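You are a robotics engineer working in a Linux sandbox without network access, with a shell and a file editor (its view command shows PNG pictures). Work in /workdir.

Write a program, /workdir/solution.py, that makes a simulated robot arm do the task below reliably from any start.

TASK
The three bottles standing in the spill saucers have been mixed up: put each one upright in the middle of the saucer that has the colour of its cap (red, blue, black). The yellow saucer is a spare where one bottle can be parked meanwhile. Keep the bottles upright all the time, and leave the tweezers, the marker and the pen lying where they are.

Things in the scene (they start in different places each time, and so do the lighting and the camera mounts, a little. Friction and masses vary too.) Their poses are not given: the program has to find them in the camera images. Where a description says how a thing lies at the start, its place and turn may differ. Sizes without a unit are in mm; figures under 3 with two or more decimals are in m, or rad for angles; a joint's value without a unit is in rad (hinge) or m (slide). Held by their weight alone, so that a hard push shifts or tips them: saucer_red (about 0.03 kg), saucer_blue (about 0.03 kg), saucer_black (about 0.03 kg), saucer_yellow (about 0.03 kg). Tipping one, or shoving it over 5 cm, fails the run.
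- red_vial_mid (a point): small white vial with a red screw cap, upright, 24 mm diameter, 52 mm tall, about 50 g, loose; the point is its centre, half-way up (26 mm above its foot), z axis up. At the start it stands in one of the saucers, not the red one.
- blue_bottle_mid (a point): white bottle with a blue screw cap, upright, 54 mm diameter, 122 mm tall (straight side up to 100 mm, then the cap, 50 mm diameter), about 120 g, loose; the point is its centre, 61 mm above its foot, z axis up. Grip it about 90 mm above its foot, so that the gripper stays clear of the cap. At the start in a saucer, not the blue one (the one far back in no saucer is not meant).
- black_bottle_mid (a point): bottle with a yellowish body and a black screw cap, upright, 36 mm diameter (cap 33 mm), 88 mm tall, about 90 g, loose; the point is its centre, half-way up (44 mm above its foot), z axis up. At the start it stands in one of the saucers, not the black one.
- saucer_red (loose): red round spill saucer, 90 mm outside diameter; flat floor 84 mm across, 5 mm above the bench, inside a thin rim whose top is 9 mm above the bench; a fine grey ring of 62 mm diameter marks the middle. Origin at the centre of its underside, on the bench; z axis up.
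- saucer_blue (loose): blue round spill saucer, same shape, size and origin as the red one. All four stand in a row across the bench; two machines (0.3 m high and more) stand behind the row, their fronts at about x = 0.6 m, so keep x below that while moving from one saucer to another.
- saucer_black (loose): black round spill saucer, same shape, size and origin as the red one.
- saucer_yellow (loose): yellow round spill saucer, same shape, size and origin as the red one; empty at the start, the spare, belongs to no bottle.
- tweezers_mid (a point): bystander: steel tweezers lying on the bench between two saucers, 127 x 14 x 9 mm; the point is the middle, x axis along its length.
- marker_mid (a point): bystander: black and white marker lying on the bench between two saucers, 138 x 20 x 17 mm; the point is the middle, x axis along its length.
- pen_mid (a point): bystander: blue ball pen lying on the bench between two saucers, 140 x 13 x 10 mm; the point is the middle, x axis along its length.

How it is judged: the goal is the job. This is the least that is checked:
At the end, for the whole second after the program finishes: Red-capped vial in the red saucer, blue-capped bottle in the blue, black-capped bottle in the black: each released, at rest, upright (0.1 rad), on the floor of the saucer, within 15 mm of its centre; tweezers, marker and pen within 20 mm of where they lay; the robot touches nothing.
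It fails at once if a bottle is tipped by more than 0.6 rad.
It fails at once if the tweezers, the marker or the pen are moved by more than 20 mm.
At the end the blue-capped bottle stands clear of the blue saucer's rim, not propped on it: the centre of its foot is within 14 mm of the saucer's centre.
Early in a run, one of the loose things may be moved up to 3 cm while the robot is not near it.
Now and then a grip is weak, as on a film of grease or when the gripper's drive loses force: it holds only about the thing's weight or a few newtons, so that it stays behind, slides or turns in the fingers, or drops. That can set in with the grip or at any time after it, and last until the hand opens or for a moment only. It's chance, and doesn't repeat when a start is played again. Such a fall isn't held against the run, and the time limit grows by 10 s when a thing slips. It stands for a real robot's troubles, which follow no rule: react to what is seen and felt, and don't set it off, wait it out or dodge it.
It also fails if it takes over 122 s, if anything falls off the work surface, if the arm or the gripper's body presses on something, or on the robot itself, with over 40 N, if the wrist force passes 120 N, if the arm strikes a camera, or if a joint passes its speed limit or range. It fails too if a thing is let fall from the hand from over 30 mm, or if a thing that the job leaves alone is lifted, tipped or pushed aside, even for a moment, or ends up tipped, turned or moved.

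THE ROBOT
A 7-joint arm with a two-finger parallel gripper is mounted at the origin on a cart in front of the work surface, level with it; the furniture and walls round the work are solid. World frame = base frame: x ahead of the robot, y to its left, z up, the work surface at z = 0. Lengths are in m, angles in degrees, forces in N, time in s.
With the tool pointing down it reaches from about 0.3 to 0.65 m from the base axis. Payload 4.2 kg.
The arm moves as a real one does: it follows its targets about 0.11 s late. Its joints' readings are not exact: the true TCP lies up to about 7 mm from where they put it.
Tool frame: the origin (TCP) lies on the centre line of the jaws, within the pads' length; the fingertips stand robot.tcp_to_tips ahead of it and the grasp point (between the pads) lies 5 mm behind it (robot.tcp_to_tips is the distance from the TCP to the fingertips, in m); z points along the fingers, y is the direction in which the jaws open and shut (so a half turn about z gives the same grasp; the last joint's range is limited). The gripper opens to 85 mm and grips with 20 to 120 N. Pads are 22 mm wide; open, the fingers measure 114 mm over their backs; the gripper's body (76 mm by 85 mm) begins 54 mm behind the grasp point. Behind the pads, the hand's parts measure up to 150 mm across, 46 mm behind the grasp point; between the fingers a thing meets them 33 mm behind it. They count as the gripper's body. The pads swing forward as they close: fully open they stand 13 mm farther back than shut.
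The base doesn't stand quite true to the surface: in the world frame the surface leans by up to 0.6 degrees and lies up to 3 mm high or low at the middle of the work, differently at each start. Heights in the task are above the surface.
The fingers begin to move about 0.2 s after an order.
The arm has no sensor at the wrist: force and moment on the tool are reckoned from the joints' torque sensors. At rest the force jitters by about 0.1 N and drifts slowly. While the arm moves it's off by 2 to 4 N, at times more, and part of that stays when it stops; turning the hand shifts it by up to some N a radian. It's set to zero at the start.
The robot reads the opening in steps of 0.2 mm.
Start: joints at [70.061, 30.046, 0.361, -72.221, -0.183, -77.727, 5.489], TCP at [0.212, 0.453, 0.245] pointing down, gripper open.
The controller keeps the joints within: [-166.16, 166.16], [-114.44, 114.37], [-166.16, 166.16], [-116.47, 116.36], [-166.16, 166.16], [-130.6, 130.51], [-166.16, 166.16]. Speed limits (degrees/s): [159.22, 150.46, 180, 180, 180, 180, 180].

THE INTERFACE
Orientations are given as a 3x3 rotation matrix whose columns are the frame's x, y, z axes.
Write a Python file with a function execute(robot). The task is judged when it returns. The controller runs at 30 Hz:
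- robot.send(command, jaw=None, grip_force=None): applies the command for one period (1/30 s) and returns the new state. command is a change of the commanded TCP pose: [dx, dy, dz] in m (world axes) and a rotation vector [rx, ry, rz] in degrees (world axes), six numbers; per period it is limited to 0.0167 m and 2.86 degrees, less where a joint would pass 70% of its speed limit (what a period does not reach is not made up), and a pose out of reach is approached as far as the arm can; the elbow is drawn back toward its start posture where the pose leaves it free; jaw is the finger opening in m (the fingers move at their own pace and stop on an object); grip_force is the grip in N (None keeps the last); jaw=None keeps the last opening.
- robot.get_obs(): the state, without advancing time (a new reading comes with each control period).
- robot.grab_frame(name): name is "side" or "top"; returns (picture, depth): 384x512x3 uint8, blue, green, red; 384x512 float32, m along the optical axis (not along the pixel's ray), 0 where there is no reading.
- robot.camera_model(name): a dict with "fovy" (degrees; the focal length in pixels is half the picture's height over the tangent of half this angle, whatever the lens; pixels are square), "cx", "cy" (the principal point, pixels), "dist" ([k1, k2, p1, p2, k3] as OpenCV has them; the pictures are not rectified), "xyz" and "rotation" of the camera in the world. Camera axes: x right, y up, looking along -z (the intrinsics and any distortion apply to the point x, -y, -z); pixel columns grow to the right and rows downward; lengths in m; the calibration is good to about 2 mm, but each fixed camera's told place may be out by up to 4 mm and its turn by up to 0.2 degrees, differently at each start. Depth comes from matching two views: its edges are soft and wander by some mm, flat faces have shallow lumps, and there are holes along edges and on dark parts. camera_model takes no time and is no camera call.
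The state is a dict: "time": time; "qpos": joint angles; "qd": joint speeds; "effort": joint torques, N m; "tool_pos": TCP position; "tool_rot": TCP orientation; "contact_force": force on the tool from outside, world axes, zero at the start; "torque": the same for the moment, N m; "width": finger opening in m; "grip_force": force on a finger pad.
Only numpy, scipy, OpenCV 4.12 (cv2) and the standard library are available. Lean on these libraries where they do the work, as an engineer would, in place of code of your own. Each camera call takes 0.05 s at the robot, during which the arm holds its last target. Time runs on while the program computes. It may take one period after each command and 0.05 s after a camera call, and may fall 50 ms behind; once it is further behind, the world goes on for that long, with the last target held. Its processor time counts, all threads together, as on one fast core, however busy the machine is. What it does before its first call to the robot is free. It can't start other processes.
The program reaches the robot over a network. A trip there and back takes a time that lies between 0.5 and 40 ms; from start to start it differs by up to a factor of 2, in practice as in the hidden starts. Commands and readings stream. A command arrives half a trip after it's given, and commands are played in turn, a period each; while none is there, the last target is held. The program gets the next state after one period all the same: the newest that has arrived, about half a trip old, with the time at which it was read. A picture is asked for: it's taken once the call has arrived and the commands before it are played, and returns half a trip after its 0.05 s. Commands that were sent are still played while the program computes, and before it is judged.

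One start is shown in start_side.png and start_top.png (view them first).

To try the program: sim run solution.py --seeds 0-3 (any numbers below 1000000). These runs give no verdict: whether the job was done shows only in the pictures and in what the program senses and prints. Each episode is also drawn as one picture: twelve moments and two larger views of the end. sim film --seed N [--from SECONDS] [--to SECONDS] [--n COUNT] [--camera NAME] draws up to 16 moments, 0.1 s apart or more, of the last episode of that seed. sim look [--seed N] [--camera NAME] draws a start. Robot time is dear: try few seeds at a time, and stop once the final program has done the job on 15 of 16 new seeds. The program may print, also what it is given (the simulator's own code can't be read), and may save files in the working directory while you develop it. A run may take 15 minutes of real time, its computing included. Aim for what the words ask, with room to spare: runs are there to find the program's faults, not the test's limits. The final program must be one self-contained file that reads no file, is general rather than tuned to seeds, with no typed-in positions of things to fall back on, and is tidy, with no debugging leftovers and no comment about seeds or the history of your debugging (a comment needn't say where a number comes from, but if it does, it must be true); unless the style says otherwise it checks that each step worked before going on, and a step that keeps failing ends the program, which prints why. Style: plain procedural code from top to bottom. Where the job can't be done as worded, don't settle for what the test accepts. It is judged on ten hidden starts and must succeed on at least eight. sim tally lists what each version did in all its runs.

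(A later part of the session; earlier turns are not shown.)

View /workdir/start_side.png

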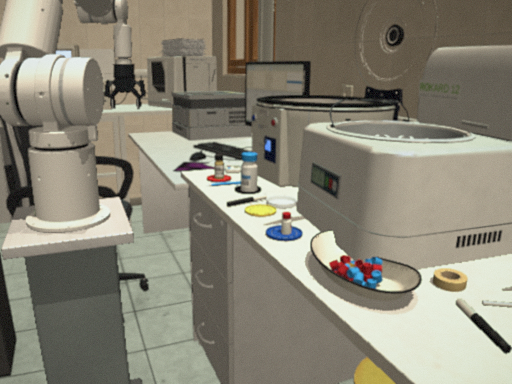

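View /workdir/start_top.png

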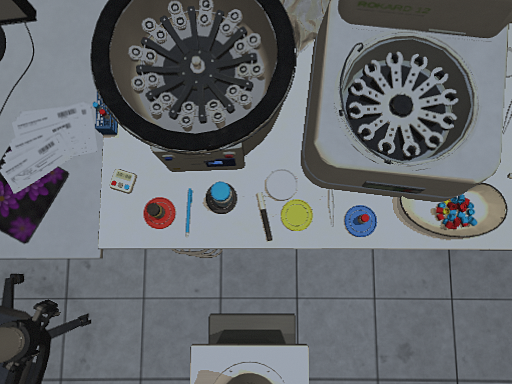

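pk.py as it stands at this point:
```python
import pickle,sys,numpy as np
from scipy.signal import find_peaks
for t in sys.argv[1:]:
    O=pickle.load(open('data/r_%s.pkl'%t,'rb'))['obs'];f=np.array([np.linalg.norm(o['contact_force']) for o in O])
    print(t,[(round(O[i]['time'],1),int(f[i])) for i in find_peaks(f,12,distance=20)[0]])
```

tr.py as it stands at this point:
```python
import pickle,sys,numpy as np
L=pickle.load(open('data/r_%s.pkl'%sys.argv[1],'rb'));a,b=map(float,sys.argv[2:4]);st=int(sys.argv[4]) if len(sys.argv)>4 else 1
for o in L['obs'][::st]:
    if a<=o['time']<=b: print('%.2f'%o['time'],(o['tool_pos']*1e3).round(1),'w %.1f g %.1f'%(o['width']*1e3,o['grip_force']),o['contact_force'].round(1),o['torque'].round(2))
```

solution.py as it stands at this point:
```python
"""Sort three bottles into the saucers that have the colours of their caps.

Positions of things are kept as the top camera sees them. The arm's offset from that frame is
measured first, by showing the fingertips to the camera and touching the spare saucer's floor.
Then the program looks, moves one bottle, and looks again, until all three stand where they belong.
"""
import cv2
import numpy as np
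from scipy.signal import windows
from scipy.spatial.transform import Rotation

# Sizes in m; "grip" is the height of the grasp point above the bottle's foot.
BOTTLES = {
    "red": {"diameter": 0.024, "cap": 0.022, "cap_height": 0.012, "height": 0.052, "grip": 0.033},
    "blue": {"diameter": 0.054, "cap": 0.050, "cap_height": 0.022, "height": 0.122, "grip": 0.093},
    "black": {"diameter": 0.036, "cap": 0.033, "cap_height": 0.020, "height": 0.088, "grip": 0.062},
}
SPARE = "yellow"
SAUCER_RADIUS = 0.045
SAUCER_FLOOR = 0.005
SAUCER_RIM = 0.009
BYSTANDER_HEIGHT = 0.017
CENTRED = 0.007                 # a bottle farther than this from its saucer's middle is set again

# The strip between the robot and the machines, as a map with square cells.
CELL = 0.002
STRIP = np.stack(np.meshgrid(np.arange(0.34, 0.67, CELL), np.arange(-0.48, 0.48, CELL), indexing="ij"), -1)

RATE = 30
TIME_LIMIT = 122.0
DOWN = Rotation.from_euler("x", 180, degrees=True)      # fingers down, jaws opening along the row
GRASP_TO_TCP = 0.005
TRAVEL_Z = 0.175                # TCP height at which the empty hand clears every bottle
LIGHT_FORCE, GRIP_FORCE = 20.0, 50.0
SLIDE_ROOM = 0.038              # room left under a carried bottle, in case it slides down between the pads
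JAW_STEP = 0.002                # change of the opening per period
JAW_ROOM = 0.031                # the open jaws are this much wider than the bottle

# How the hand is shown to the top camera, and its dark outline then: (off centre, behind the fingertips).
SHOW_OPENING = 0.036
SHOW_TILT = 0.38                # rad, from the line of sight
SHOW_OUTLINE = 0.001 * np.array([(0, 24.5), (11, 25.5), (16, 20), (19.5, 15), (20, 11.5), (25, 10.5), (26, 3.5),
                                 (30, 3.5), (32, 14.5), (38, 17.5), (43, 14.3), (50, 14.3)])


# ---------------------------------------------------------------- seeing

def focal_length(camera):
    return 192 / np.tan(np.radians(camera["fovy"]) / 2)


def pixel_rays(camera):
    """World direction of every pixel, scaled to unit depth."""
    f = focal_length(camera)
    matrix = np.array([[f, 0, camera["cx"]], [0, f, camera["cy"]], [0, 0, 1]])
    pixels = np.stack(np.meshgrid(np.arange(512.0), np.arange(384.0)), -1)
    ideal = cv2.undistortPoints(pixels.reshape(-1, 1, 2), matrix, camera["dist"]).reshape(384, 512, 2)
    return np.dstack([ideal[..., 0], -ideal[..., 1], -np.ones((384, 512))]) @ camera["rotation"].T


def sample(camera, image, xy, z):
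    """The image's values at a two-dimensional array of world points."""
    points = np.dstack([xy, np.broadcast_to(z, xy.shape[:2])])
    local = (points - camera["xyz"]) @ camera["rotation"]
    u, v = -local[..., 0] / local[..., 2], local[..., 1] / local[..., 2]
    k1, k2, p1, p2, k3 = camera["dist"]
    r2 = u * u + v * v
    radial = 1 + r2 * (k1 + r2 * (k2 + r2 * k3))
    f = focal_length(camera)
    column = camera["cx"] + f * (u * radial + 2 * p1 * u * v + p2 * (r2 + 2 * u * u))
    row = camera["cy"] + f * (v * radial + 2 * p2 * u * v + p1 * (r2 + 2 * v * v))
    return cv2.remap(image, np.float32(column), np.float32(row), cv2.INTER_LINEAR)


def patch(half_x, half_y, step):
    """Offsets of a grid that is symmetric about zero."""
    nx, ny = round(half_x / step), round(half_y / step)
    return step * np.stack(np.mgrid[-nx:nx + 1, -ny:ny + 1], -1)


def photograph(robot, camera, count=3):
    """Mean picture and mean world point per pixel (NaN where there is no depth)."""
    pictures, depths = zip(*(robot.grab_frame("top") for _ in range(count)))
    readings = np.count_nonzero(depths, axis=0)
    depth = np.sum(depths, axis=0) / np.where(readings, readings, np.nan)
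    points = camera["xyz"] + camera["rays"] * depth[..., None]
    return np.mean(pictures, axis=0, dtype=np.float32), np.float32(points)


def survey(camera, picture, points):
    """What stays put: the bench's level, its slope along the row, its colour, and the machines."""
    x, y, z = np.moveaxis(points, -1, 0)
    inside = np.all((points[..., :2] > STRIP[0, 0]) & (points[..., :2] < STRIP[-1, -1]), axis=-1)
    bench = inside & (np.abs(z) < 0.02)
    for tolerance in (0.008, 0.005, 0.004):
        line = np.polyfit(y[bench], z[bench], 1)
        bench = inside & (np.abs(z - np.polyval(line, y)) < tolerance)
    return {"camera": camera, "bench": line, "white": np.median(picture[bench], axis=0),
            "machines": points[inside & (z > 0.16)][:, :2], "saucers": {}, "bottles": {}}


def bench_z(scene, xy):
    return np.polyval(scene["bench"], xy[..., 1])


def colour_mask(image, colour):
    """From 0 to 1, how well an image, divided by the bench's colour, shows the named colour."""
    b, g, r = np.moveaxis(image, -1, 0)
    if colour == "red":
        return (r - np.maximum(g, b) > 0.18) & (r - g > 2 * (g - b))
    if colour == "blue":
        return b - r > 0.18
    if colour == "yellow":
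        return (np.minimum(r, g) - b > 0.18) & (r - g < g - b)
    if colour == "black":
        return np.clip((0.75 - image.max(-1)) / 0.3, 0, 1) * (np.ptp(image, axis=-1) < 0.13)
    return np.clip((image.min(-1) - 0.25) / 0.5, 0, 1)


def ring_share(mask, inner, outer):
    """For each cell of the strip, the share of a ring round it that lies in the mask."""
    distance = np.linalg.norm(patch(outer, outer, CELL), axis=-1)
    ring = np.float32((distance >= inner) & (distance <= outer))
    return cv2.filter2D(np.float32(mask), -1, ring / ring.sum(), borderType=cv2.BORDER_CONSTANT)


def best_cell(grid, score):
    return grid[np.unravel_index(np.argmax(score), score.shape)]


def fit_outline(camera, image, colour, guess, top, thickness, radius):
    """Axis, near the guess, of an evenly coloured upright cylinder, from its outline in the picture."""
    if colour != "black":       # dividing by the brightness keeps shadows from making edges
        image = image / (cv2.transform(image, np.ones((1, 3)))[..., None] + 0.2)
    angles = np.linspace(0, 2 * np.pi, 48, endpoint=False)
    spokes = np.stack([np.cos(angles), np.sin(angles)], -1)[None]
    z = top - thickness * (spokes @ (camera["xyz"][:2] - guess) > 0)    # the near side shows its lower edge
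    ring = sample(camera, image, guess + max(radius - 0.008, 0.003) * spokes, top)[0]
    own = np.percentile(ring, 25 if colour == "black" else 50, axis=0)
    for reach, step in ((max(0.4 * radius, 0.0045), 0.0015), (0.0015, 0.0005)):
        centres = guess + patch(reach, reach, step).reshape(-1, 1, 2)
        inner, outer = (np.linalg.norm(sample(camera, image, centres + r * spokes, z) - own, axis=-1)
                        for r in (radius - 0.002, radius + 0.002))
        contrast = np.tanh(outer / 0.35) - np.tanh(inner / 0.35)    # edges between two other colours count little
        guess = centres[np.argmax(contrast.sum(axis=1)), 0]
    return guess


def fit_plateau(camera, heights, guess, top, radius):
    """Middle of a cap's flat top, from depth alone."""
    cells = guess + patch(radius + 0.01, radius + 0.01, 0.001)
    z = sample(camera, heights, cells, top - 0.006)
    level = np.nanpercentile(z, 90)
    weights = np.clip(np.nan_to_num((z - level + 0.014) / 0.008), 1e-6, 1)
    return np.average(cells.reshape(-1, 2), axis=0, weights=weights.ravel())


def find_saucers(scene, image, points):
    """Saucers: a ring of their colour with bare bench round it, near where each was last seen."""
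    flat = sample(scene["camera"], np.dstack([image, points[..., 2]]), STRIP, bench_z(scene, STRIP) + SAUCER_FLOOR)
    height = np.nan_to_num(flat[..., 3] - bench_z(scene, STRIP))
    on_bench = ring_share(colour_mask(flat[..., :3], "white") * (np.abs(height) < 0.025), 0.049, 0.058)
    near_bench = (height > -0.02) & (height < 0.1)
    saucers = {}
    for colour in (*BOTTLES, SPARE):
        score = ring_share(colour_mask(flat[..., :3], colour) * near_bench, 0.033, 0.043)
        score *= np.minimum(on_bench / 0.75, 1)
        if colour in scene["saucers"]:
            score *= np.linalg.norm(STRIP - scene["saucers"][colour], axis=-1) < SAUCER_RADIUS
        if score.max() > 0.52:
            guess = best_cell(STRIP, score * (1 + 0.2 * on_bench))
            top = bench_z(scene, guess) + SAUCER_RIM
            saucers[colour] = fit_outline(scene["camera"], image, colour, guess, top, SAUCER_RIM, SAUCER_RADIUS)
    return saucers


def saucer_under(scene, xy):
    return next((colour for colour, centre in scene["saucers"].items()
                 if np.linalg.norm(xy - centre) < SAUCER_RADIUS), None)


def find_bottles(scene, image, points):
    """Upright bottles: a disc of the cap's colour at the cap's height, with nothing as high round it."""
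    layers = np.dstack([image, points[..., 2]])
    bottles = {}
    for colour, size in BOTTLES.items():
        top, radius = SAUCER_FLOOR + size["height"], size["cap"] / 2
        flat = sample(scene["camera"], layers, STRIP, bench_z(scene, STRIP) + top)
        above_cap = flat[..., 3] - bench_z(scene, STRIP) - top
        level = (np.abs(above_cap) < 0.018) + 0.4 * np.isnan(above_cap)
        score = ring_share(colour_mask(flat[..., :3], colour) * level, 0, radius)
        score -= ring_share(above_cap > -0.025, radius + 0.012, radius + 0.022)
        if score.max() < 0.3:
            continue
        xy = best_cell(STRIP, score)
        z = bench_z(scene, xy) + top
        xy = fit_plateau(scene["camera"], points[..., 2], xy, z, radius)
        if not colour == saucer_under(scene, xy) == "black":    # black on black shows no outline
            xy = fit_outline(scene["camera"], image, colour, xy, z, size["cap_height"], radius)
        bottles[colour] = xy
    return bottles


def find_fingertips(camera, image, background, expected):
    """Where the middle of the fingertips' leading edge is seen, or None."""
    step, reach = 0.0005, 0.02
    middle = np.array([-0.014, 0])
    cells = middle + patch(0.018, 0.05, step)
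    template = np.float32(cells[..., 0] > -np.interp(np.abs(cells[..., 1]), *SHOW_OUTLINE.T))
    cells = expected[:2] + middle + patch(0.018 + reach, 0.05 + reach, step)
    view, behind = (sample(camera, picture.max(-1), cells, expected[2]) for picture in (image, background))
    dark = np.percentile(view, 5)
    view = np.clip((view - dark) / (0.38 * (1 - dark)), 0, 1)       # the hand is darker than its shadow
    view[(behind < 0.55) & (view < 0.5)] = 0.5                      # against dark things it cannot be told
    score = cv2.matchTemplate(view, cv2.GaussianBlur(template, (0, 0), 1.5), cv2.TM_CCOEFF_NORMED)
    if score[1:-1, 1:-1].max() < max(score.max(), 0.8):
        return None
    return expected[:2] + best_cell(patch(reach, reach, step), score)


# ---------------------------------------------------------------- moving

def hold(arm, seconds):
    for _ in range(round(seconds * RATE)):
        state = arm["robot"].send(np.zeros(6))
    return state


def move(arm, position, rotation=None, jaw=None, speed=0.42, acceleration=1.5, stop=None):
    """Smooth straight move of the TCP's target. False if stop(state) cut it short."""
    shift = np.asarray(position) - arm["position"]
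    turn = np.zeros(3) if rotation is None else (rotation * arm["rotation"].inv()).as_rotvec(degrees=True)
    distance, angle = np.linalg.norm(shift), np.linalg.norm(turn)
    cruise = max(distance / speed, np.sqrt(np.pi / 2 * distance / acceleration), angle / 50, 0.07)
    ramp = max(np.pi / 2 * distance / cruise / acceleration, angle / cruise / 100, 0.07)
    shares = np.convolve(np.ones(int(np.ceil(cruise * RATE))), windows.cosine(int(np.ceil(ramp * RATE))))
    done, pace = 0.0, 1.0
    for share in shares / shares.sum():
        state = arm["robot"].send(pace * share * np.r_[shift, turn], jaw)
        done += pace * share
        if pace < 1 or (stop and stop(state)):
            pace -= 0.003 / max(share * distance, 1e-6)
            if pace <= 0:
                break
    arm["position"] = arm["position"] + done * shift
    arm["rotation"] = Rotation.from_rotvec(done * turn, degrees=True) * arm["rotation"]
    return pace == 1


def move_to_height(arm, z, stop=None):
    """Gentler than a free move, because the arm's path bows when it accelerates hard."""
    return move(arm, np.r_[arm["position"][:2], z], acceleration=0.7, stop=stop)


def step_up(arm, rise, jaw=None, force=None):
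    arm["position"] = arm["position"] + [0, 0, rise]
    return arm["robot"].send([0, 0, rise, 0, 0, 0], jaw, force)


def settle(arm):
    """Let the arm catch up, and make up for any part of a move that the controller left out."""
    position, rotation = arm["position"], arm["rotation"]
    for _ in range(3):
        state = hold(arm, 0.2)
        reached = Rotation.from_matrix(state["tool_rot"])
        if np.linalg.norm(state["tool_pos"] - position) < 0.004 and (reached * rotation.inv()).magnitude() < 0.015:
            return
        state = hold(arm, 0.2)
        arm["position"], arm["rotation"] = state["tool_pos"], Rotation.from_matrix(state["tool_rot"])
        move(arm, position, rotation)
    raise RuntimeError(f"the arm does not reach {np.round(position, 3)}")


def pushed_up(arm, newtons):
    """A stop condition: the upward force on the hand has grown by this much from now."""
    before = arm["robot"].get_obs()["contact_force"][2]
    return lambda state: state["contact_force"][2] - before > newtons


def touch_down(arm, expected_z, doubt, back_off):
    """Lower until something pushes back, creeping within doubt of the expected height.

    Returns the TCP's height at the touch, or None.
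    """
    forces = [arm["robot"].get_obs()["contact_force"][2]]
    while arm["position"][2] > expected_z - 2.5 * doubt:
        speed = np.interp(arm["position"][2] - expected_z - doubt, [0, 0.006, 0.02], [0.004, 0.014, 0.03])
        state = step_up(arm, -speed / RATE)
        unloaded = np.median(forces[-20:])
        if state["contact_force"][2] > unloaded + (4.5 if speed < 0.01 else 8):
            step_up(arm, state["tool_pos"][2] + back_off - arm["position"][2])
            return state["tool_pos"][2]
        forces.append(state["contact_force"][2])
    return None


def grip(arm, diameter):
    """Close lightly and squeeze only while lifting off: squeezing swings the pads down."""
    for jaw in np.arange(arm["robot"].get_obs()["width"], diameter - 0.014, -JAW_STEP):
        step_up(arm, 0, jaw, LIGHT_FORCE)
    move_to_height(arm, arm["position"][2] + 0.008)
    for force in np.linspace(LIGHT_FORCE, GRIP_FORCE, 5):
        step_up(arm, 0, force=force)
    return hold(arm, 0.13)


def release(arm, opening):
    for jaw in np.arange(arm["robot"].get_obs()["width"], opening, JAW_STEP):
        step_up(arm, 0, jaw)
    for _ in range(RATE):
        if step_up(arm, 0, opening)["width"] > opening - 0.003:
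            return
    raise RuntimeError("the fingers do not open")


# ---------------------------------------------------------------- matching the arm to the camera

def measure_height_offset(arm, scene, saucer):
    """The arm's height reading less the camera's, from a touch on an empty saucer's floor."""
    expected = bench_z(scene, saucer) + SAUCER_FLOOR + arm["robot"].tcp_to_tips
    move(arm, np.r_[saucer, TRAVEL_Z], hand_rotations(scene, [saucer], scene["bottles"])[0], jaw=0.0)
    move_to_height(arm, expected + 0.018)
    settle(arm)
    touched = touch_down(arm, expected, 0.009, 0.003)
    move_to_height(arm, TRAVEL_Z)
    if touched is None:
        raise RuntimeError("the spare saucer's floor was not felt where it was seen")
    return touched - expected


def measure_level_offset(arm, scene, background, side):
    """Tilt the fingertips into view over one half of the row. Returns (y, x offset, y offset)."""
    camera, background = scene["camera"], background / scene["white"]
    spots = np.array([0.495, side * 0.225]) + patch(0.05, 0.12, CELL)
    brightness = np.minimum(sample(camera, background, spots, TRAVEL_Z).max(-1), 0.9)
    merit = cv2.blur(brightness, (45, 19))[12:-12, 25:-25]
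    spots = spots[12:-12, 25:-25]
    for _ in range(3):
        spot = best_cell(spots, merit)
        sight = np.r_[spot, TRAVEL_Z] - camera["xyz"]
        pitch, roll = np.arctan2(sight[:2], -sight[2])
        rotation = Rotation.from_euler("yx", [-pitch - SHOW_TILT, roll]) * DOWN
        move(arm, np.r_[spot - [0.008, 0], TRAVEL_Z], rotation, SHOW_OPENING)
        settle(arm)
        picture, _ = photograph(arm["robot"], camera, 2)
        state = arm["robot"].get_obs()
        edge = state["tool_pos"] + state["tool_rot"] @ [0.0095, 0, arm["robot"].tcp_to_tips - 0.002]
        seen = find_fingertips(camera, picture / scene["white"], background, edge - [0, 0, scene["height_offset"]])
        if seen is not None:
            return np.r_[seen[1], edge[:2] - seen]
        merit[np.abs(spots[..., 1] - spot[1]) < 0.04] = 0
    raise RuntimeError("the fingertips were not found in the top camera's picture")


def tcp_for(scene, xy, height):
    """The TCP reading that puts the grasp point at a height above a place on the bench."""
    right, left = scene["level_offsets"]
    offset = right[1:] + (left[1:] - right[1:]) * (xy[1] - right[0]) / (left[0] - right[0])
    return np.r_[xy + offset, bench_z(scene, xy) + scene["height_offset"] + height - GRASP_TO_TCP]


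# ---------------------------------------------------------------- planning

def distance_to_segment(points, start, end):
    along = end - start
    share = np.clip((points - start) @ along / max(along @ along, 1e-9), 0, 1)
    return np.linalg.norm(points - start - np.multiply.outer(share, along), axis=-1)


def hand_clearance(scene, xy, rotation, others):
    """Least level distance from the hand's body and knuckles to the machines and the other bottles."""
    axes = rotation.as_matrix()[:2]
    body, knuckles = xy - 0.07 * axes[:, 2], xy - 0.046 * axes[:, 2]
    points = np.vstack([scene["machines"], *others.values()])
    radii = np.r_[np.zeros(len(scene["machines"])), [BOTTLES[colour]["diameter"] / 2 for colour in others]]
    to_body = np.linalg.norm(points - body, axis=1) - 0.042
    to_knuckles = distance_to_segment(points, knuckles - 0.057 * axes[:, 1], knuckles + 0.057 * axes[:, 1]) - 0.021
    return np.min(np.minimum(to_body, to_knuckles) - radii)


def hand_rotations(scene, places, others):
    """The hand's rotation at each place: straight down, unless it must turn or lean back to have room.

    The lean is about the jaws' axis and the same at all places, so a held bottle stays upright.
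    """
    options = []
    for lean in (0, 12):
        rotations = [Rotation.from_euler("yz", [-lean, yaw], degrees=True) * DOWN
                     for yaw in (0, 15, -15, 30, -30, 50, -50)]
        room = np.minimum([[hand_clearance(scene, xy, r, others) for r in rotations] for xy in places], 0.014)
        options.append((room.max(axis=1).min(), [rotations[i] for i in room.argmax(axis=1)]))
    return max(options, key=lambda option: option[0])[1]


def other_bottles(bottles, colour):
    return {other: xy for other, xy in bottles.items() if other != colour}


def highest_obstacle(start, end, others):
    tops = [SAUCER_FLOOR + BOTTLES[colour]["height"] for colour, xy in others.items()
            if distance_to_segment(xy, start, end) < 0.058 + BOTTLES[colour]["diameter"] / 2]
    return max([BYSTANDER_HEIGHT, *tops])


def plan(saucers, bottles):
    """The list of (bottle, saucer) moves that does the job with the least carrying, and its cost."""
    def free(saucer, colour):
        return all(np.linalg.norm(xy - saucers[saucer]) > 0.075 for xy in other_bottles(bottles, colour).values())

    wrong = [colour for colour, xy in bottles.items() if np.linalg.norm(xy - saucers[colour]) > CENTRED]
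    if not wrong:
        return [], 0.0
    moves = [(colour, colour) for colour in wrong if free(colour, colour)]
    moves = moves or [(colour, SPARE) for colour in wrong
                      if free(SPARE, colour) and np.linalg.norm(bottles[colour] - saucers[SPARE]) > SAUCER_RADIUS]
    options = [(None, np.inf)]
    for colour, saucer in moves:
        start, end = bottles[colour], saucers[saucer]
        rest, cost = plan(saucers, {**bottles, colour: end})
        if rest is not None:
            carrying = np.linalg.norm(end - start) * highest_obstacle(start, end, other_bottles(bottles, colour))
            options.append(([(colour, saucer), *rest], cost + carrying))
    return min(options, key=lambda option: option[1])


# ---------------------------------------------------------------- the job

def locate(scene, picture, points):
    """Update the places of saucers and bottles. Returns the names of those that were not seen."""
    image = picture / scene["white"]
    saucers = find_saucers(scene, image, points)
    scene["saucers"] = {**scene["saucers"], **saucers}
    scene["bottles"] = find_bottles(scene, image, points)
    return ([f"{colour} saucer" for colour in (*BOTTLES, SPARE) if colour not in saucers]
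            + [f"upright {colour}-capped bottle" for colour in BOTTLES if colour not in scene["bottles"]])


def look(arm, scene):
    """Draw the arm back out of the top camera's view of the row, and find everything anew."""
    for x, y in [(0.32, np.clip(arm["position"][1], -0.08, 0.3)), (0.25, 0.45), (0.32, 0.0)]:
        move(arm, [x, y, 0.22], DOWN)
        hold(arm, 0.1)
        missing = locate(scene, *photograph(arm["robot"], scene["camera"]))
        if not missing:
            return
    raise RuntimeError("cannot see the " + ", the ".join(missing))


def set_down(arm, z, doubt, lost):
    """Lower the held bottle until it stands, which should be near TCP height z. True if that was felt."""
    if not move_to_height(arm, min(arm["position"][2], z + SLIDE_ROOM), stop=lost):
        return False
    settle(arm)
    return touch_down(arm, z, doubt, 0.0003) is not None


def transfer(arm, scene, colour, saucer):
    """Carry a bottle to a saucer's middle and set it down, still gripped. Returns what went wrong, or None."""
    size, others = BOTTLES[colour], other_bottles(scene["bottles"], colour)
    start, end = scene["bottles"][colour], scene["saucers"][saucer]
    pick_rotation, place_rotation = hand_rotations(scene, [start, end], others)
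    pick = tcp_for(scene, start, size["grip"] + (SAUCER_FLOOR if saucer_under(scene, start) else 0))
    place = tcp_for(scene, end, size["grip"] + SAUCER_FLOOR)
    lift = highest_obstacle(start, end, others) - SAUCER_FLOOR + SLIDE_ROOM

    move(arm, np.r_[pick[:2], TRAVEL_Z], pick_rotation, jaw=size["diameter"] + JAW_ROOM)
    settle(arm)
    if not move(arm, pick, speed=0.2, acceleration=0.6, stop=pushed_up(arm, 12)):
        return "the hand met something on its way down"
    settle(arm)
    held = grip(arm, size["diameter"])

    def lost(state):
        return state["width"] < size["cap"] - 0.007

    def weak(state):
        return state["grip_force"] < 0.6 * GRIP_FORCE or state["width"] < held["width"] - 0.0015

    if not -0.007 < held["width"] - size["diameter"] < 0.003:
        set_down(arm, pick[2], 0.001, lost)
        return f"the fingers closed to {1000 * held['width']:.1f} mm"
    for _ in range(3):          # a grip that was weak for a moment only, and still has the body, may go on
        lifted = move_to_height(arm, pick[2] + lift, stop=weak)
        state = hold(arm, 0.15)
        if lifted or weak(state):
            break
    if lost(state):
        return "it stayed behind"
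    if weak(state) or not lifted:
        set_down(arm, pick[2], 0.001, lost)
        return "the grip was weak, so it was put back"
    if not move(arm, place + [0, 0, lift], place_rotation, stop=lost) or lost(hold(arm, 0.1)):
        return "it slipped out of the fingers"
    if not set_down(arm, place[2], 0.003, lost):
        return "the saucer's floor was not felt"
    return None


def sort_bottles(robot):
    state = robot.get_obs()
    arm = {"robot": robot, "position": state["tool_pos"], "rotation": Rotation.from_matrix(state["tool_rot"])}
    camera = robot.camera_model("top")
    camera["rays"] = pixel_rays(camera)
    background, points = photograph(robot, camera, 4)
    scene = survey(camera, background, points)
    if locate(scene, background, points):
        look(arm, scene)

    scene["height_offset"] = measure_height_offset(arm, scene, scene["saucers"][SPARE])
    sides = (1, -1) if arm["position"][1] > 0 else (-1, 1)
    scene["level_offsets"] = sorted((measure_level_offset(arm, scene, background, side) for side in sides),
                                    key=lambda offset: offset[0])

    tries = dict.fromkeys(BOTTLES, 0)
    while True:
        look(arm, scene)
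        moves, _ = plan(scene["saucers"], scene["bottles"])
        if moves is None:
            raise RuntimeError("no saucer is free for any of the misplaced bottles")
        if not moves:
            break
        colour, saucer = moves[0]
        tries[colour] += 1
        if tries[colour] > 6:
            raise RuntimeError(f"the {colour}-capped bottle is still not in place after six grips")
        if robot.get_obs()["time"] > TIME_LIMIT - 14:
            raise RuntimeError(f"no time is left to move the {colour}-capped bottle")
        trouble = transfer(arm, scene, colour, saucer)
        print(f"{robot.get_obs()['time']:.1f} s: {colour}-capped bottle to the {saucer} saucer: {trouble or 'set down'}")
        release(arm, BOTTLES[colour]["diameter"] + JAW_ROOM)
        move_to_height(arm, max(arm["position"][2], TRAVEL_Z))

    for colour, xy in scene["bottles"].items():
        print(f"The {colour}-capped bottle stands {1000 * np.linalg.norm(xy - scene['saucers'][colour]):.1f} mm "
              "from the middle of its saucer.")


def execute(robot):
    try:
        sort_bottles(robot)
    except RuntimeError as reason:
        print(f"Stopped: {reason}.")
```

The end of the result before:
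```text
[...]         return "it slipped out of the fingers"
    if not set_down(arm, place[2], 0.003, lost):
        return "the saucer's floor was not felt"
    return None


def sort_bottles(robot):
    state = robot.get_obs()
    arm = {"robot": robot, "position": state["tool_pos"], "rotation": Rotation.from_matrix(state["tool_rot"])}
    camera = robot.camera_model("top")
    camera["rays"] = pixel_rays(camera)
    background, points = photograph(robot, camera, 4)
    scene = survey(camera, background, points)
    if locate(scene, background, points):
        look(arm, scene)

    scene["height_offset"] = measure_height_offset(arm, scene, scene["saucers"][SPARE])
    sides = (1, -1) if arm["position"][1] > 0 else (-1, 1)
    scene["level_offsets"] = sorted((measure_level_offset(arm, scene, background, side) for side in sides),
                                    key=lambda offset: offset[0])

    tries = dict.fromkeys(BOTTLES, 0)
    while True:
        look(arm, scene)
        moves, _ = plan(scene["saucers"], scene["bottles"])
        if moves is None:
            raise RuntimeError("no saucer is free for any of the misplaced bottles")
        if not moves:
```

```bash
cd /workdir; python3 pk.py 0.34884; python3 tr.py 0.34884 18.5 24.6 6;python3 tr.py 0.34884 24 24.5; python3 - <<'E'
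import pickle,glob,numpy as np
for fn in sorted(glob.glob('/workdir/data/r_*')):
    O=pickle.load(open(fn,'rb'))['obs'];g=np.array([o['grip_force'] for o in O]);w=np.array([o['width'] for o in O])
    ev=[(round(O[i]['time'],1),int(O[i]['tool_pos'][2]*1e3),round(g[i+2],1)) for i in range(3,len(g)-8) if g[i-1]>=38>g[i] and w[i+7]<w[i-1]+.004]
    if ev: print(fn[-11:],ev)
E
```

```text
0.34884 [(9.1, 44), (17.9, 16), (40.5, 20), (46.3, 16), (52.8, 14), (59.5, 13)]
18.66 [483.7  87.6 104.4] w 49.7 g 52.9 [-2.3  1.  -0.7] [ 0.09  0.62 -0.37]
18.86 [482.8  87.4 121.8] w 49.7 g 52.9 [-2.4  0.3 -3.7] [ 0.24  0.33 -0.28]
19.06 [484.3  87.9 159.1] w 49.7 g 52.9 [-2.8  0.8 -1.9] [ 0.23  0.52 -0.36]
19.26 [485.3  88.1 184.6] w 49.7 g 52.9 [-3.3  0.6 -1.4] [ 0.23  0.63 -0.42]
19.46 [484.8  88.  186.8] w 49.7 g 52.9 [-1.8  1.4 -1.8] [ 0.29  0.37 -0.32]
19.66 [485.7  84.6 186.7] w 49.7 g 52.9 [-4.1  2.5 -2.1] [ 0.45  0.78 -0.55]
19.86 [485.3  45.8 186.3] w 49.7 g 52.9 [-3.5  3.6 -1.5] [ 0.58  0.71 -0.57]
20.06 [486.7 -35.1 188.2] w 49.7 g 52.9 [-2.7  1.6 -1.5] [ 0.25  0.56 -0.37]
20.26 [ 488.9 -122.1  193.3] w 49.7 g 52.9 [-1.8  1.1 -1.1] [ 0.23  0.42 -0.34]
20.46 [ 490.2 -204.6  193.8] w 49.7 g 52.9 [-1.6  1.4 -1.2] [ 0.24  0.39 -0.3 ]
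20.66 [ 491.  -286.2  194.9] w 49.7 g 52.9 [-2.1  1.  -1.7] [ 0.38  0.42 -0.42]
20.86 [ 489.  -337.1  191.3] w 49.7 g 52.9 [-2.  -1.8 -1.6] [-0.22  0.44 -0.17]
21.06 [ 489.6 -341.9  190.3] w 49.7 g 52.9 [-3.4  0.9 -1. ] [ 0.12  0.74 -0.42]
21.26 [ 490.7 -341.2  189. ] w 49.7 g 52.9 [-3.2  0.1  1.1] [-0.18  0.8  -0.31]
21.46 [ 492.  -340.9  166.5] w 49.7 g 52.9 [-2.   0.3 -0.3] [-0.04  0.52 -0.24]
21.66 [ 491.8 -339.7  142.2] w 49.7 g 52.9 [-1.6  0.3 -1.2] [-0.08  0.47 -0.21]
21.86 [ 491.8 -339.5  137.7] w 49.7 g 52.9 [-3.4  0.9 -0.6] [ 0.05  0.8  -0.43]
22.06 [ 491.5 -340.1  136.3] w 49.7 g 52.9 [-3.1  0.5 -0.9] [ 0.05  0.71 -0.39]
22.26 [ 491.4 -340.8  132.1] w 49.7 g 52.9 [-3.5 -0.7 -0.9] [-0.13  0.71 -0.32]
22.46 [ 492.4 -338.6  124.3] w 49.7 g 52.9 [-3.6 -1.1 -1.7] [-0.24  0.74 -0.27]
22.66 [ 492.9 -337.9  118.4] w 49.7 g 52.9 [-2.9  1.  -1. ] [ 0.1   0.68 -0.39]
22.86 [ 492.  -339.5  113.9] w 49.7 g 52.9 [-2.4  1.6 -1.5] [ 0.33  0.49 -0.41]
23.06 [ 491.6 -340.1  110.3] w 49.7 g 52.9 [-2.3  0.6  0.5] [-0.08  0.67 -0.3 ]
23.26 [ 491.6 -340.   107.5] w 49.7 g 52.9 [-1.4  0.1 -0.2] [-0.14  0.45 -0.16]
23.46 [ 491.6 -340.   105.5] w 49.7 g 52.9 [-0.7 -0.1 -0.1] [-0.19  0.28 -0.06]
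23.66 [ 491.6 -340.   104.1] w 49.7 g 52.9 [-0.7 -0.1 -0.2] [-0.14  0.25 -0.07]
23.86 [ 491.6 -340.1  103. ] w 51.1 g 23.6 [-1.2  0.3  0.1] [-0.1   0.42 -0.17]
24.06 [ 491.6 -340.1  102.3] w 51.3 g 5.3 [-2.   0.4  3.7] [-0.09  0.54 -0.24]
24.26 [ 491.8 -340.3  102.1] w 50.2 g 22.5 [-2.9  0.9 11.1] [-0.1   0.82 -0.24]
24.46 [ 492.1 -340.2  101.9] w 56.3 g 0.0 [-2.6  0.3  1.3] [-0.02  0.67 -0.33]
24.02 [ 491.6 -340.1  102.4] w 51.3 g 16.2 [-2.   0.4 -0.3] [ 0.01  0.46 -0.24]
24.06 [ 491.6 -340.1  102.3] w 51.3 g 5.3 [-2.   0.4  3.7] [-0.09  0.54 -0.24]
24.09 [ 491.6 -340.2  102.2] w 51.1 g 7.3 [-2.3  0.1  4.5] [-0.17  0.65 -0.26]
24.12 [ 491.7 -340.2  102.2] w 50.8 g 10.6 [-2.3 -0.5  6.1] [-0.34  0.67 -0.2 ]
24.16 [ 491.7 -340.3  102.2] w 50.6 g 15.4 [-2.4  0.   8.6] [-0.35  0.69 -0.22]
24.19 [ 491.7 -340.3  102.1] w 50.2 g 20.3 [-2.6  0.7 10.1] [-0.15  0.74 -0.23]
24.23 [ 491.8 -340.3  102.2] w 50.2 g 22.0 [-2.9  0.9 10.6] [-0.07  0.79 -0.25]
24.26 [ 491.8 -340.3  102.1] w 50.2 g 22.5 [-2.9  0.9 11.1] [-0.1   0.82 -0.24]
24.29 [ 491.8 -340.3  102.1] w 50.2 g 22.7 [-3.   1.1 11.1] [-0.04  0.85 -0.26]
24.32 [ 491.9 -340.3  102.1] w 50.2 g 23.0 [-3.1  1.  11.1] [-0.06  0.85 -0.24]
24.36 [ 491.9 -340.4  102.1] w 50.8 g 11.4 [-2.8  0.   7.5] [-0.29  0.77 -0.24]
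24.39 [ 491.9 -340.3  102. ] w 52.4 g 0.3 [-2.8 -0.   1.2] [-0.19  0.67 -0.22]
24.43 [ 492.  -340.3  102. ] w 54.3 g 0.0 [-2.6  0.4  1.2] [-0.04  0.67 -0.32]
24.46 [ 492.1 -340.2  101.9] w 56.3 g 0.0 [-2.6  0.3  1.3] [-0.02  0.67 -0.33]
24.49 [ 492.1 -340.1  101.9] w 58.4 g 0.0 [-2.8  0.2  0.8] [-0.05  0.66 -0.31]
0.34151.pkl [(30.8, 84, np.float64(33.8))]
0.34447.pkl [(28.2, 43, np.float64(4.8)), (38.9, 59, np.float64(5.2))]
0.34804.pkl [(20.2, 40, np.float64(12.5))]
0.34884.pkl [(23.8, 103, np.float64(23.3))]
0.38202.pkl [(40.3, 68, np.float64(22.6))]
0.38355.pkl [(16.5, 95, np.float64(17.7)), (67.3, 94, np.float64(13.9))]
```

```bash
cd /workdir; python3 - <<'E'
s=open('solution.py').read()
a='''        trouble = transfer(arm, scene, colour, saucer)
        print(f"{robot.get_obs()['time']:.1f} s: {colour}-capped bottle to the {saucer} saucer: {trouble or 'set down'}")
'''
assert a in s
s=s.replace(a,'''        outcome = transfer(arm, scene, colour, saucer) or "set down"
        print(f"{robot.get_obs()['time']:.1f} s: {colour}-capped bottle to the {saucer} saucer: {outcome}")
''')
open('solution.py','w').write(s)
E
awk 'length>120' solution.py; sim run solution.py --seeds 100-107
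```

```text
seed 100: ran (66.17 s, 0.45 s of it while the program computed)
  peaks (forces smoothed over 0.04 s; joint_speed as a share of its limit): {'wrist_N': 31.28, 'joint_speed': 0.46}
  printed:
    21.0 s: red-capped bottle to the yellow saucer: set down
    33.9 s: blue-capped bottle to the blue saucer: set down
    48.9 s: black-capped bottle to the black saucer: set down
    61.5 s: red-capped bottle to the red saucer: set down
    The red-capped bottle stands 3.6 mm from the middle of its saucer.
    The blue-capped bottle stands 2.8 mm from the middle of its saucer.
    The black-capped bottle stands 0.7 mm from the middle of its saucer.
seed 101: ran (77.06 s, 0.53 s of it while the program computed)
  peaks (forces smoothed over 0.04 s; joint_speed as a share of its limit): {'wrist_N': 34.6, 'joint_speed': 0.53}
  printed:
    20.7 s: blue-capped bottle to the yellow saucer: set down
    31.6 s: black-capped bottle to the black saucer: the grip was weak, so it was put back
    43.4 s: black-capped bottle to the black saucer: set down
    56.9 s: red-capped bottle to the red saucer: set down
    72.6 s: blue-capped bottle to the blue saucer: set down
    The red-capped bottle stands 1.8 mm from the middle of its saucer.
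    The blue-capped bottle stands 3.6 mm from the middle of its saucer.
    The black-capped bottle stands 2.6 mm from the middle of its saucer.
seed 102: ran (43.12 s, 0.32 s of it while the program computed)
  peaks (forces smoothed over 0.04 s; joint_speed as a share of its limit): {'wrist_N': 44.07, 'joint_speed': 0.52}
  printed:
    22.0 s: red-capped bottle to the yellow saucer: set down
    35.7 s: blue-capped bottle to the blue saucer: set down
    Stopped: the arm does not reach [0.486 0.34  0.175].
seed 103: ran (66.72 s, 0.43 s of it while the program computed)
  peaks (forces smoothed over 0.04 s; joint_speed as a share of its limit): {'wrist_N': 20.05, 'joint_speed': 0.5}
  printed:
    24.7 s: blue-capped bottle to the yellow saucer: set down
    36.7 s: black-capped bottle to the black saucer: set down
    50.0 s: red-capped bottle to the red saucer: set down
    62.4 s: blue-capped bottle to the blue saucer: set down
    The red-capped bottle stands 1.5 mm from the middle of its saucer.
    The blue-capped bottle stands 1.9 mm from the middle of its saucer.
    The black-capped bottle stands 6.9 mm from the middle of its saucer.
seed 104: ran (74.82 s, 0.52 s of it while the program computed)
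  peaks (forces smoothed over 0.04 s; joint_speed as a share of its limit): {'wrist_N': 22.07, 'joint_speed': 0.54}
  printed:
    21.4 s: blue-capped bottle to the yellow saucer: set down
    35.1 s: black-capped bottle to the black saucer: set down
    44.4 s: red-capped bottle to the red saucer: the grip was weak, so it was put back
    58.3 s: red-capped bottle to the red saucer: set down
    70.6 s: blue-capped bottle to the blue saucer: set down
    The red-capped bottle stands 4.8 mm from the middle of its saucer.
    The blue-capped bottle stands 2.5 mm from the middle of its saucer.
    The black-capped bottle stands 0.5 mm from the middle of its saucer.
seed 105: ran (67.18 s, 0.46 s of it while the program computed)
  peaks (forces smoothed over 0.04 s; joint_speed as a share of its limit): {'wrist_N': 35.5, 'joint_speed': 0.43}
  printed:
    22.1 s: red-capped bottle to the yellow saucer: set down
    35.9 s: blue-capped bottle to the blue saucer: set down
    48.6 s: black-capped bottle to the black saucer: set down
    62.7 s: red-capped bottle to the red saucer: set down
    The red-capped bottle stands 2.8 mm from the middle of its saucer.
    The blue-capped bottle stands 4.6 mm from the middle of its saucer.
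    The black-capped bottle stands 0.9 mm from the middle of its saucer.
seed 106: ran (66.83 s, 0.45 s of it while the program computed)
  peaks (forces smoothed over 0.04 s; joint_speed as a share of its limit): {'wrist_N': 33.03, 'joint_speed': 0.53}
  printed:
    21.6 s: blue-capped bottle to the yellow saucer: set down
    35.2 s: black-capped bottle to the black saucer: set down
    47.3 s: red-capped bottle to the red saucer: set down
    62.6 s: blue-capped bottle to the blue saucer: set down
    The red-capped bottle stands 3.4 mm from the middle of its saucer.
    The blue-capped bottle stands 2.6 mm from the middle of its saucer.
    The black-capped bottle stands 0.4 mm from the middle of its saucer.
seed 107: ran (66.21 s, 0.46 s of it while the program computed)
  peaks (forces smoothed over 0.04 s; joint_speed as a share of its limit): {'wrist_N': 35.57, 'joint_speed': 0.53}
  printed:
    21.2 s: black-capped bottle to the yellow saucer: set down
    33.2 s: red-capped bottle to the red saucer: set down
    48.4 s: blue-capped bottle to the blue saucer: set down
    61.5 s: black-capped bottle to the black saucer: set down
    The red-capped bottle stands 4.7 mm from the middle of its saucer.
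    The blue-capped bottle stands 3.9 mm from the middle of its saucer.
    The black-capped bottle stands 3.4 mm from the middle of its saucer.
seed 100 drawn, picture: /workdir/pics/film_38_100.png
seed 101 drawn, picture: /workdir/pics/film_38_101.png
seed 102 drawn, picture: /workdir/pics/film_38_102.png
seed 103 drawn, picture: /workdir/pics/film_38_103.png
seed 104 drawn, picture: /workdir/pics/film_38_104.png
seed 105 drawn, picture: /workdir/pics/film_38_105.png
seed 106 drawn, picture: /workdir/pics/film_38_106.png
seed 107 drawn, picture: /workdir/pics/film_38_107.png
8 run
```

```bash
cd /workdir; cat solution.py wrap.py > dev.py; sim run dev.py --seeds 102 | tee o.txt | tail -8; t=$(grep tag o.txt | awk '{print $2}'); python3 tr.py $t 39.6 43.2 3
```

```text
       look 25.2 [] {} {'red': ('yellow', [0.1, -2.2]), 'blue': ('black', [3.9, 5.5]), 'black': ('red', [1.3, -2.9])}
       grip 30.1 50.2 53.0 err [-0.8, -1.3, 0.7] [ 0.8  0.4 -1.8]
       touch 35.7 -1.1 w 50.2 xyerr [-0.5, -1.5]
    35.7 s: blue-capped bottle to the blue saucer: set down
       look 38.6 [] {} {'red': ('yellow', [0.1, -2.0]), 'blue': ('blue', [2.0, -2.8]), 'black': ('red', [1.3, -2.6])}
    Stopped: the arm does not reach [0.487 0.34  0.175].
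seed 102 drawn, picture: /workdir/pics/film_39_102.png
1 run
39.62 [433.  197.8 191.1] w 67.0 g 0.0 [-1.4 -0.7  0.5] [-0.01  0.01 -0.01]
39.73 [448.5 236.1 187.2] w 67.0 g 0.0 [0.7 0.3 0.2] [ 0.01 -0.02  0.  ]
39.83 [463.5 273.7 183.2] w 67.0 g 0.0 [ 0.3 -1.1  1.2] [ 0.02 -0.04 -0.04]
39.92 [475.4 306.  177.9] w 67.0 g 0.0 [1.1 0.9 0.3] [ 0.08 -0.05 -0.01]
40.02 [482.3 326.9 172.5] w 67.0 g 0.0 [ 0.1  1.2 -0.9] [ 0.09 -0.01  0.01]
40.12 [485.1 335.6 169.5] w 67.0 g 0.0 [ 1.1  0.1 -0.1] [ 0.05 -0.05 -0.03]
40.23 [485.6 336.4 170.8] w 67.0 g 0.0 [ 0.6  0.6 -0.7] [0.01 0.   0.01]
40.33 [485.9 336.5 171.8] w 67.0 g 0.0 [-0.2  1.2  0.1] [ 0.02 -0.    0.03]
40.42 [486.5 337.  173.3] w 67.0 g 0.0 [-0.1  0.8 -0.5] [0.01 0.02 0.02]
40.52 [486.9 337.8 174.8] w 67.0 g 0.0 [-0.2  1.7 -1. ] [0.01 0.03 0.04]
40.62 [486.6 339.1 175.8] w 67.0 g 0.0 [ 1.6  0.4 -1. ] [-0.01  0.   -0.  ]
40.73 [486.5 341.3 177.7] w 67.0 g 0.0 [ 0.7 -0.8 -0.5] [-0.01  0.   -0.02]
40.83 [486.3 342.8 178.5] w 67.0 g 0.0 [-0.1  0.1  0. ] [-0.    0.01  0.  ]
40.92 [486.  342.9 178.7] w 67.0 g 0.0 [ 0.1 -0.1 -0.9] [-0.01  0.02 -0.01]
41.02 [486.4 342.3 179.1] w 67.0 g 0.0 [ 0.8  0.3 -0.3] [-0.   -0.01 -0.  ]
41.12 [486.6 342.1 179.3] w 67.0 g 0.0 [0.5 0.7 0.1] [ 0.01 -0.01  0.01]
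41.23 [486.4 341.3 177.4] w 67.0 g 0.0 [-0.1  0.3  0.1] [0.01 0.   0.01]
41.33 [486.  339.7 173.4] w 67.0 g 0.0 [0.6 0.  0.9] [ 0.01 -0.05 -0.01]
41.42 [485.7 338.8 171.3] w 67.0 g 0.0 [ 0.  -0.2  0.6] [-0.   -0.03 -0.  ]
41.52 [485.7 339.2 171.4] w 67.0 g 0.0 [-0.9 -0.8  0. ] [-0.01  0.01 -0.01]
41.62 [485.9 339.3 171.9] w 67.0 g 0.0 [ 0.7 -0.4 -0.5] [-0.   -0.01 -0.01]
41.73 [485.9 339.4 172. ] w 67.0 g 0.0 [ 1.2 -0.5 -0.8] [-0.01 -0.01 -0.02]
```

```bash
cd /workdir; python3 - <<'E'
s=open('solution.py').read()
i=s.index('    for _ in range(3):\n        state = hold(arm, 0.2)');j=s.index('        move(arm, position, rotation)\n')
s=s[:i]+'''    for tolerance in (0.003, 0.004, 0.005):
        hold(arm, 0.17)
        for _ in range(int(1.5 * RATE)):
            state = hold(arm, 1 / RATE)
            reached = Rotation.from_matrix(state["tool_rot"])
            if np.linalg.norm(state["tool_pos"] - position) < tolerance and reached.approx_equal(rotation, 0.015):
                return
        arm["position"], arm["rotation"] = state["tool_pos"], reached
'''+s[j:]
open('solution.py','w').write(s)
E
cat solution.py wrap.py > dev.py; sim run dev.py --seeds 102,103
```

```text
seed 102: ran (67.55 s, 0.51 s of it while the program computed)
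  peaks (forces smoothed over 0.04 s; joint_speed as a share of its limit): {'wrist_N': 43.77, 'joint_speed': 0.52}
  printed:
       tag 0.37649
       look 0.3 [] {'red': [491.5, 343.5], 'blue': [492.5, -126.0], 'black': [492.5, -350.0], 'yellow': [560.0, 68.0]} {'red': ('blue', [-0.2, 1.4]), 'blue': ('black', [4.2, 5.6]), 'black': ('red', [1.5, -3.0])}
       touch 7.3 -0.3 w 0.0 xyerr [1.1, 0.3]
       tips [476.4, 206.7, 170.0] [-4.5, 0.0]
       tips [518.7, -227.1, 170.4] [0.5, 2.0]
       look 13.1 [] {} {'red': ('blue', [0.1, 1.1]), 'blue': ('black', [4.3, 5.5]), 'black': ('red', [1.4, -2.7])}
       grip 17.0 21.7 50.9 err [-1.2, 0.9, -1.2] [ 1.1 -0.2 -1.6]
       touch 22.0 0.7 w 21.7 xyerr [0.2, 0.2]
    22.0 s: red-capped bottle to the yellow saucer: set down
       look 25.3 [] {} {'red': ('yellow', [-0.3, -2.7]), 'blue': ('black', [4.2, 5.6]), 'black': ('red', [0.9, -2.6])}
       grip 29.7 50.2 53.1 err [0.2, 0.2, 0.5] [ 0.6  1.3 -1.7]
       touch 35.3 -1.6 w 50.2 xyerr [0.3, 0.1]
    35.3 s: blue-capped bottle to the blue saucer: set down
       look 38.3 [] {} {'red': ('yellow', [-0.1, -2.4]), 'blue': ('blue', [2.2, -1.7]), 'black': ('red', [1.2, -2.4])}
       grip 42.8 33.5 50.9 err [0.2, 0.3, -0.7] [-0.5 -0.3 -2.8]
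       touch 50.0 1.6 w 33.5 xyerr [0.1, 0.1]
    50.0 s: black-capped bottle to the black saucer: set down
       look 53.4 [] {} {'red': ('yellow', [0.2, -2.4]), 'blue': ('blue', [2.0, -1.9]), 'black': ('black', [2.4, 4.7])}
       grip 57.6 21.7 50.9 err [0.4, 0.3, -0.3] [ 2.   1.1 -1.5]
       touch 63.1 -0.4 w 21.7 xyerr [0.6, -0.2]
    63.1 s: red-capped bottle to the red saucer: set down
       look 66.2 [] {} {'red': ('red', [2.8, -1.9]), 'blue': ('blue', [2.2, -1.7]), 'black': ('black', [1.1, 3.3])}
    The red-capped bottle stands 3.4 mm from the middle of its saucer.
    The blue-capped bottle stands 2.8 mm from the middle of its saucer.
    The black-capped bottle stands 3.5 mm from the middle of its saucer.
seed 103: ran (65.24 s, 0.53 s of it while the program computed)
  peaks (forces smoothed over 0.04 s; joint_speed as a share of its limit): {'wrist_N': 20.05, 'joint_speed': 0.5}
  printed:
       tag 0.35174
       look 0.3 [] {'red': [471.0, -52.5], 'blue': [541.0, 169.5], 'black': [471.5, -323.0], 'yellow': [495.0, 319.5]} {'red': ('blue', [3.0, -7.3]), 'blue': ('black', [3.0, -2.2]), 'black': ('red', [1.6, -5.5])}
       touch 5.8 3.8 w 0.0 xyerr [0.1, 0.1]
       tips [528.4, 232.1, 168.2] [-1.0, -2.5]
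       tips [524.1, -259.2, 166.5] [5.5, -2.0]
       look 11.8 [] {} {'red': ('blue', [2.6, -7.0]), 'blue': ('black', [3.0, -2.3]), 'black': ('red', [1.4, -5.9])}
       grip 15.9 50.2 53.0 err [0.2, 0.9, -0.5] [-0.8 -1.9 -2.3]
       touch 23.8 -2.3 w 50.2 xyerr [0.4, 0.2]
    23.8 s: blue-capped bottle to the yellow saucer: set down
       look 26.8 [] {} {'red': ('blue', [3.0, -7.3]), 'blue': ('yellow', [0.2, -0.4]), 'black': ('red', [1.6, -5.6])}
       grip 31.3 33.5 51.3 err [-1.3, 0.7, -1.2] [-1.1  0.9 -1.4]
       touch 36.0 2.2 w 33.5 xyerr [0.1, 0.2]
    36.0 s: black-capped bottle to the black saucer: set down
       look 39.4 [] {} {'red': ('blue', [2.8, -7.3]), 'blue': ('yellow', [0.1, -0.2]), 'black': ('black', [3.6, 4.2])}
       grip 43.7 21.9 50.6 err [0.3, 0.3, -0.5] [-1.1 -1.  -1.2]
       touch 48.8 0.4 w 21.9 xyerr [-0.4, 0.1]
    48.8 s: red-capped bottle to the red saucer: set down
       look 51.9 [] {} {'red': ('red', [1.4, 0.3]), 'blue': ('yellow', [0.2, -0.5]), 'black': ('black', [2.9, 4.9])}
       grip 56.2 49.7 52.4 err [-0.4, 0.3, -1.8] [-0.5 -1.1 -3.7]
       touch 60.9 1.6 w 49.7 xyerr [0.1, 0.2]
    60.9 s: blue-capped bottle to the blue saucer: set down
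       look 63.9 [] {} {'red': ('red', [1.6, 0.2]), 'blue': ('blue', [1.3, -0.3]), 'black': ('black', [3.9, 4.5])}
    The red-capped bottle stands 1.6 mm from the middle of its saucer.
    The blue-capped bottle stands 1.3 mm from the middle of its saucer.
    The black-capped bottle stands 6.0 mm from the middle of its saucer.
seed 102 drawn, picture: /workdir/pics/film_41_102.png
seed 103 drawn, picture: /workdir/pics/film_41_103.png
2 run
```

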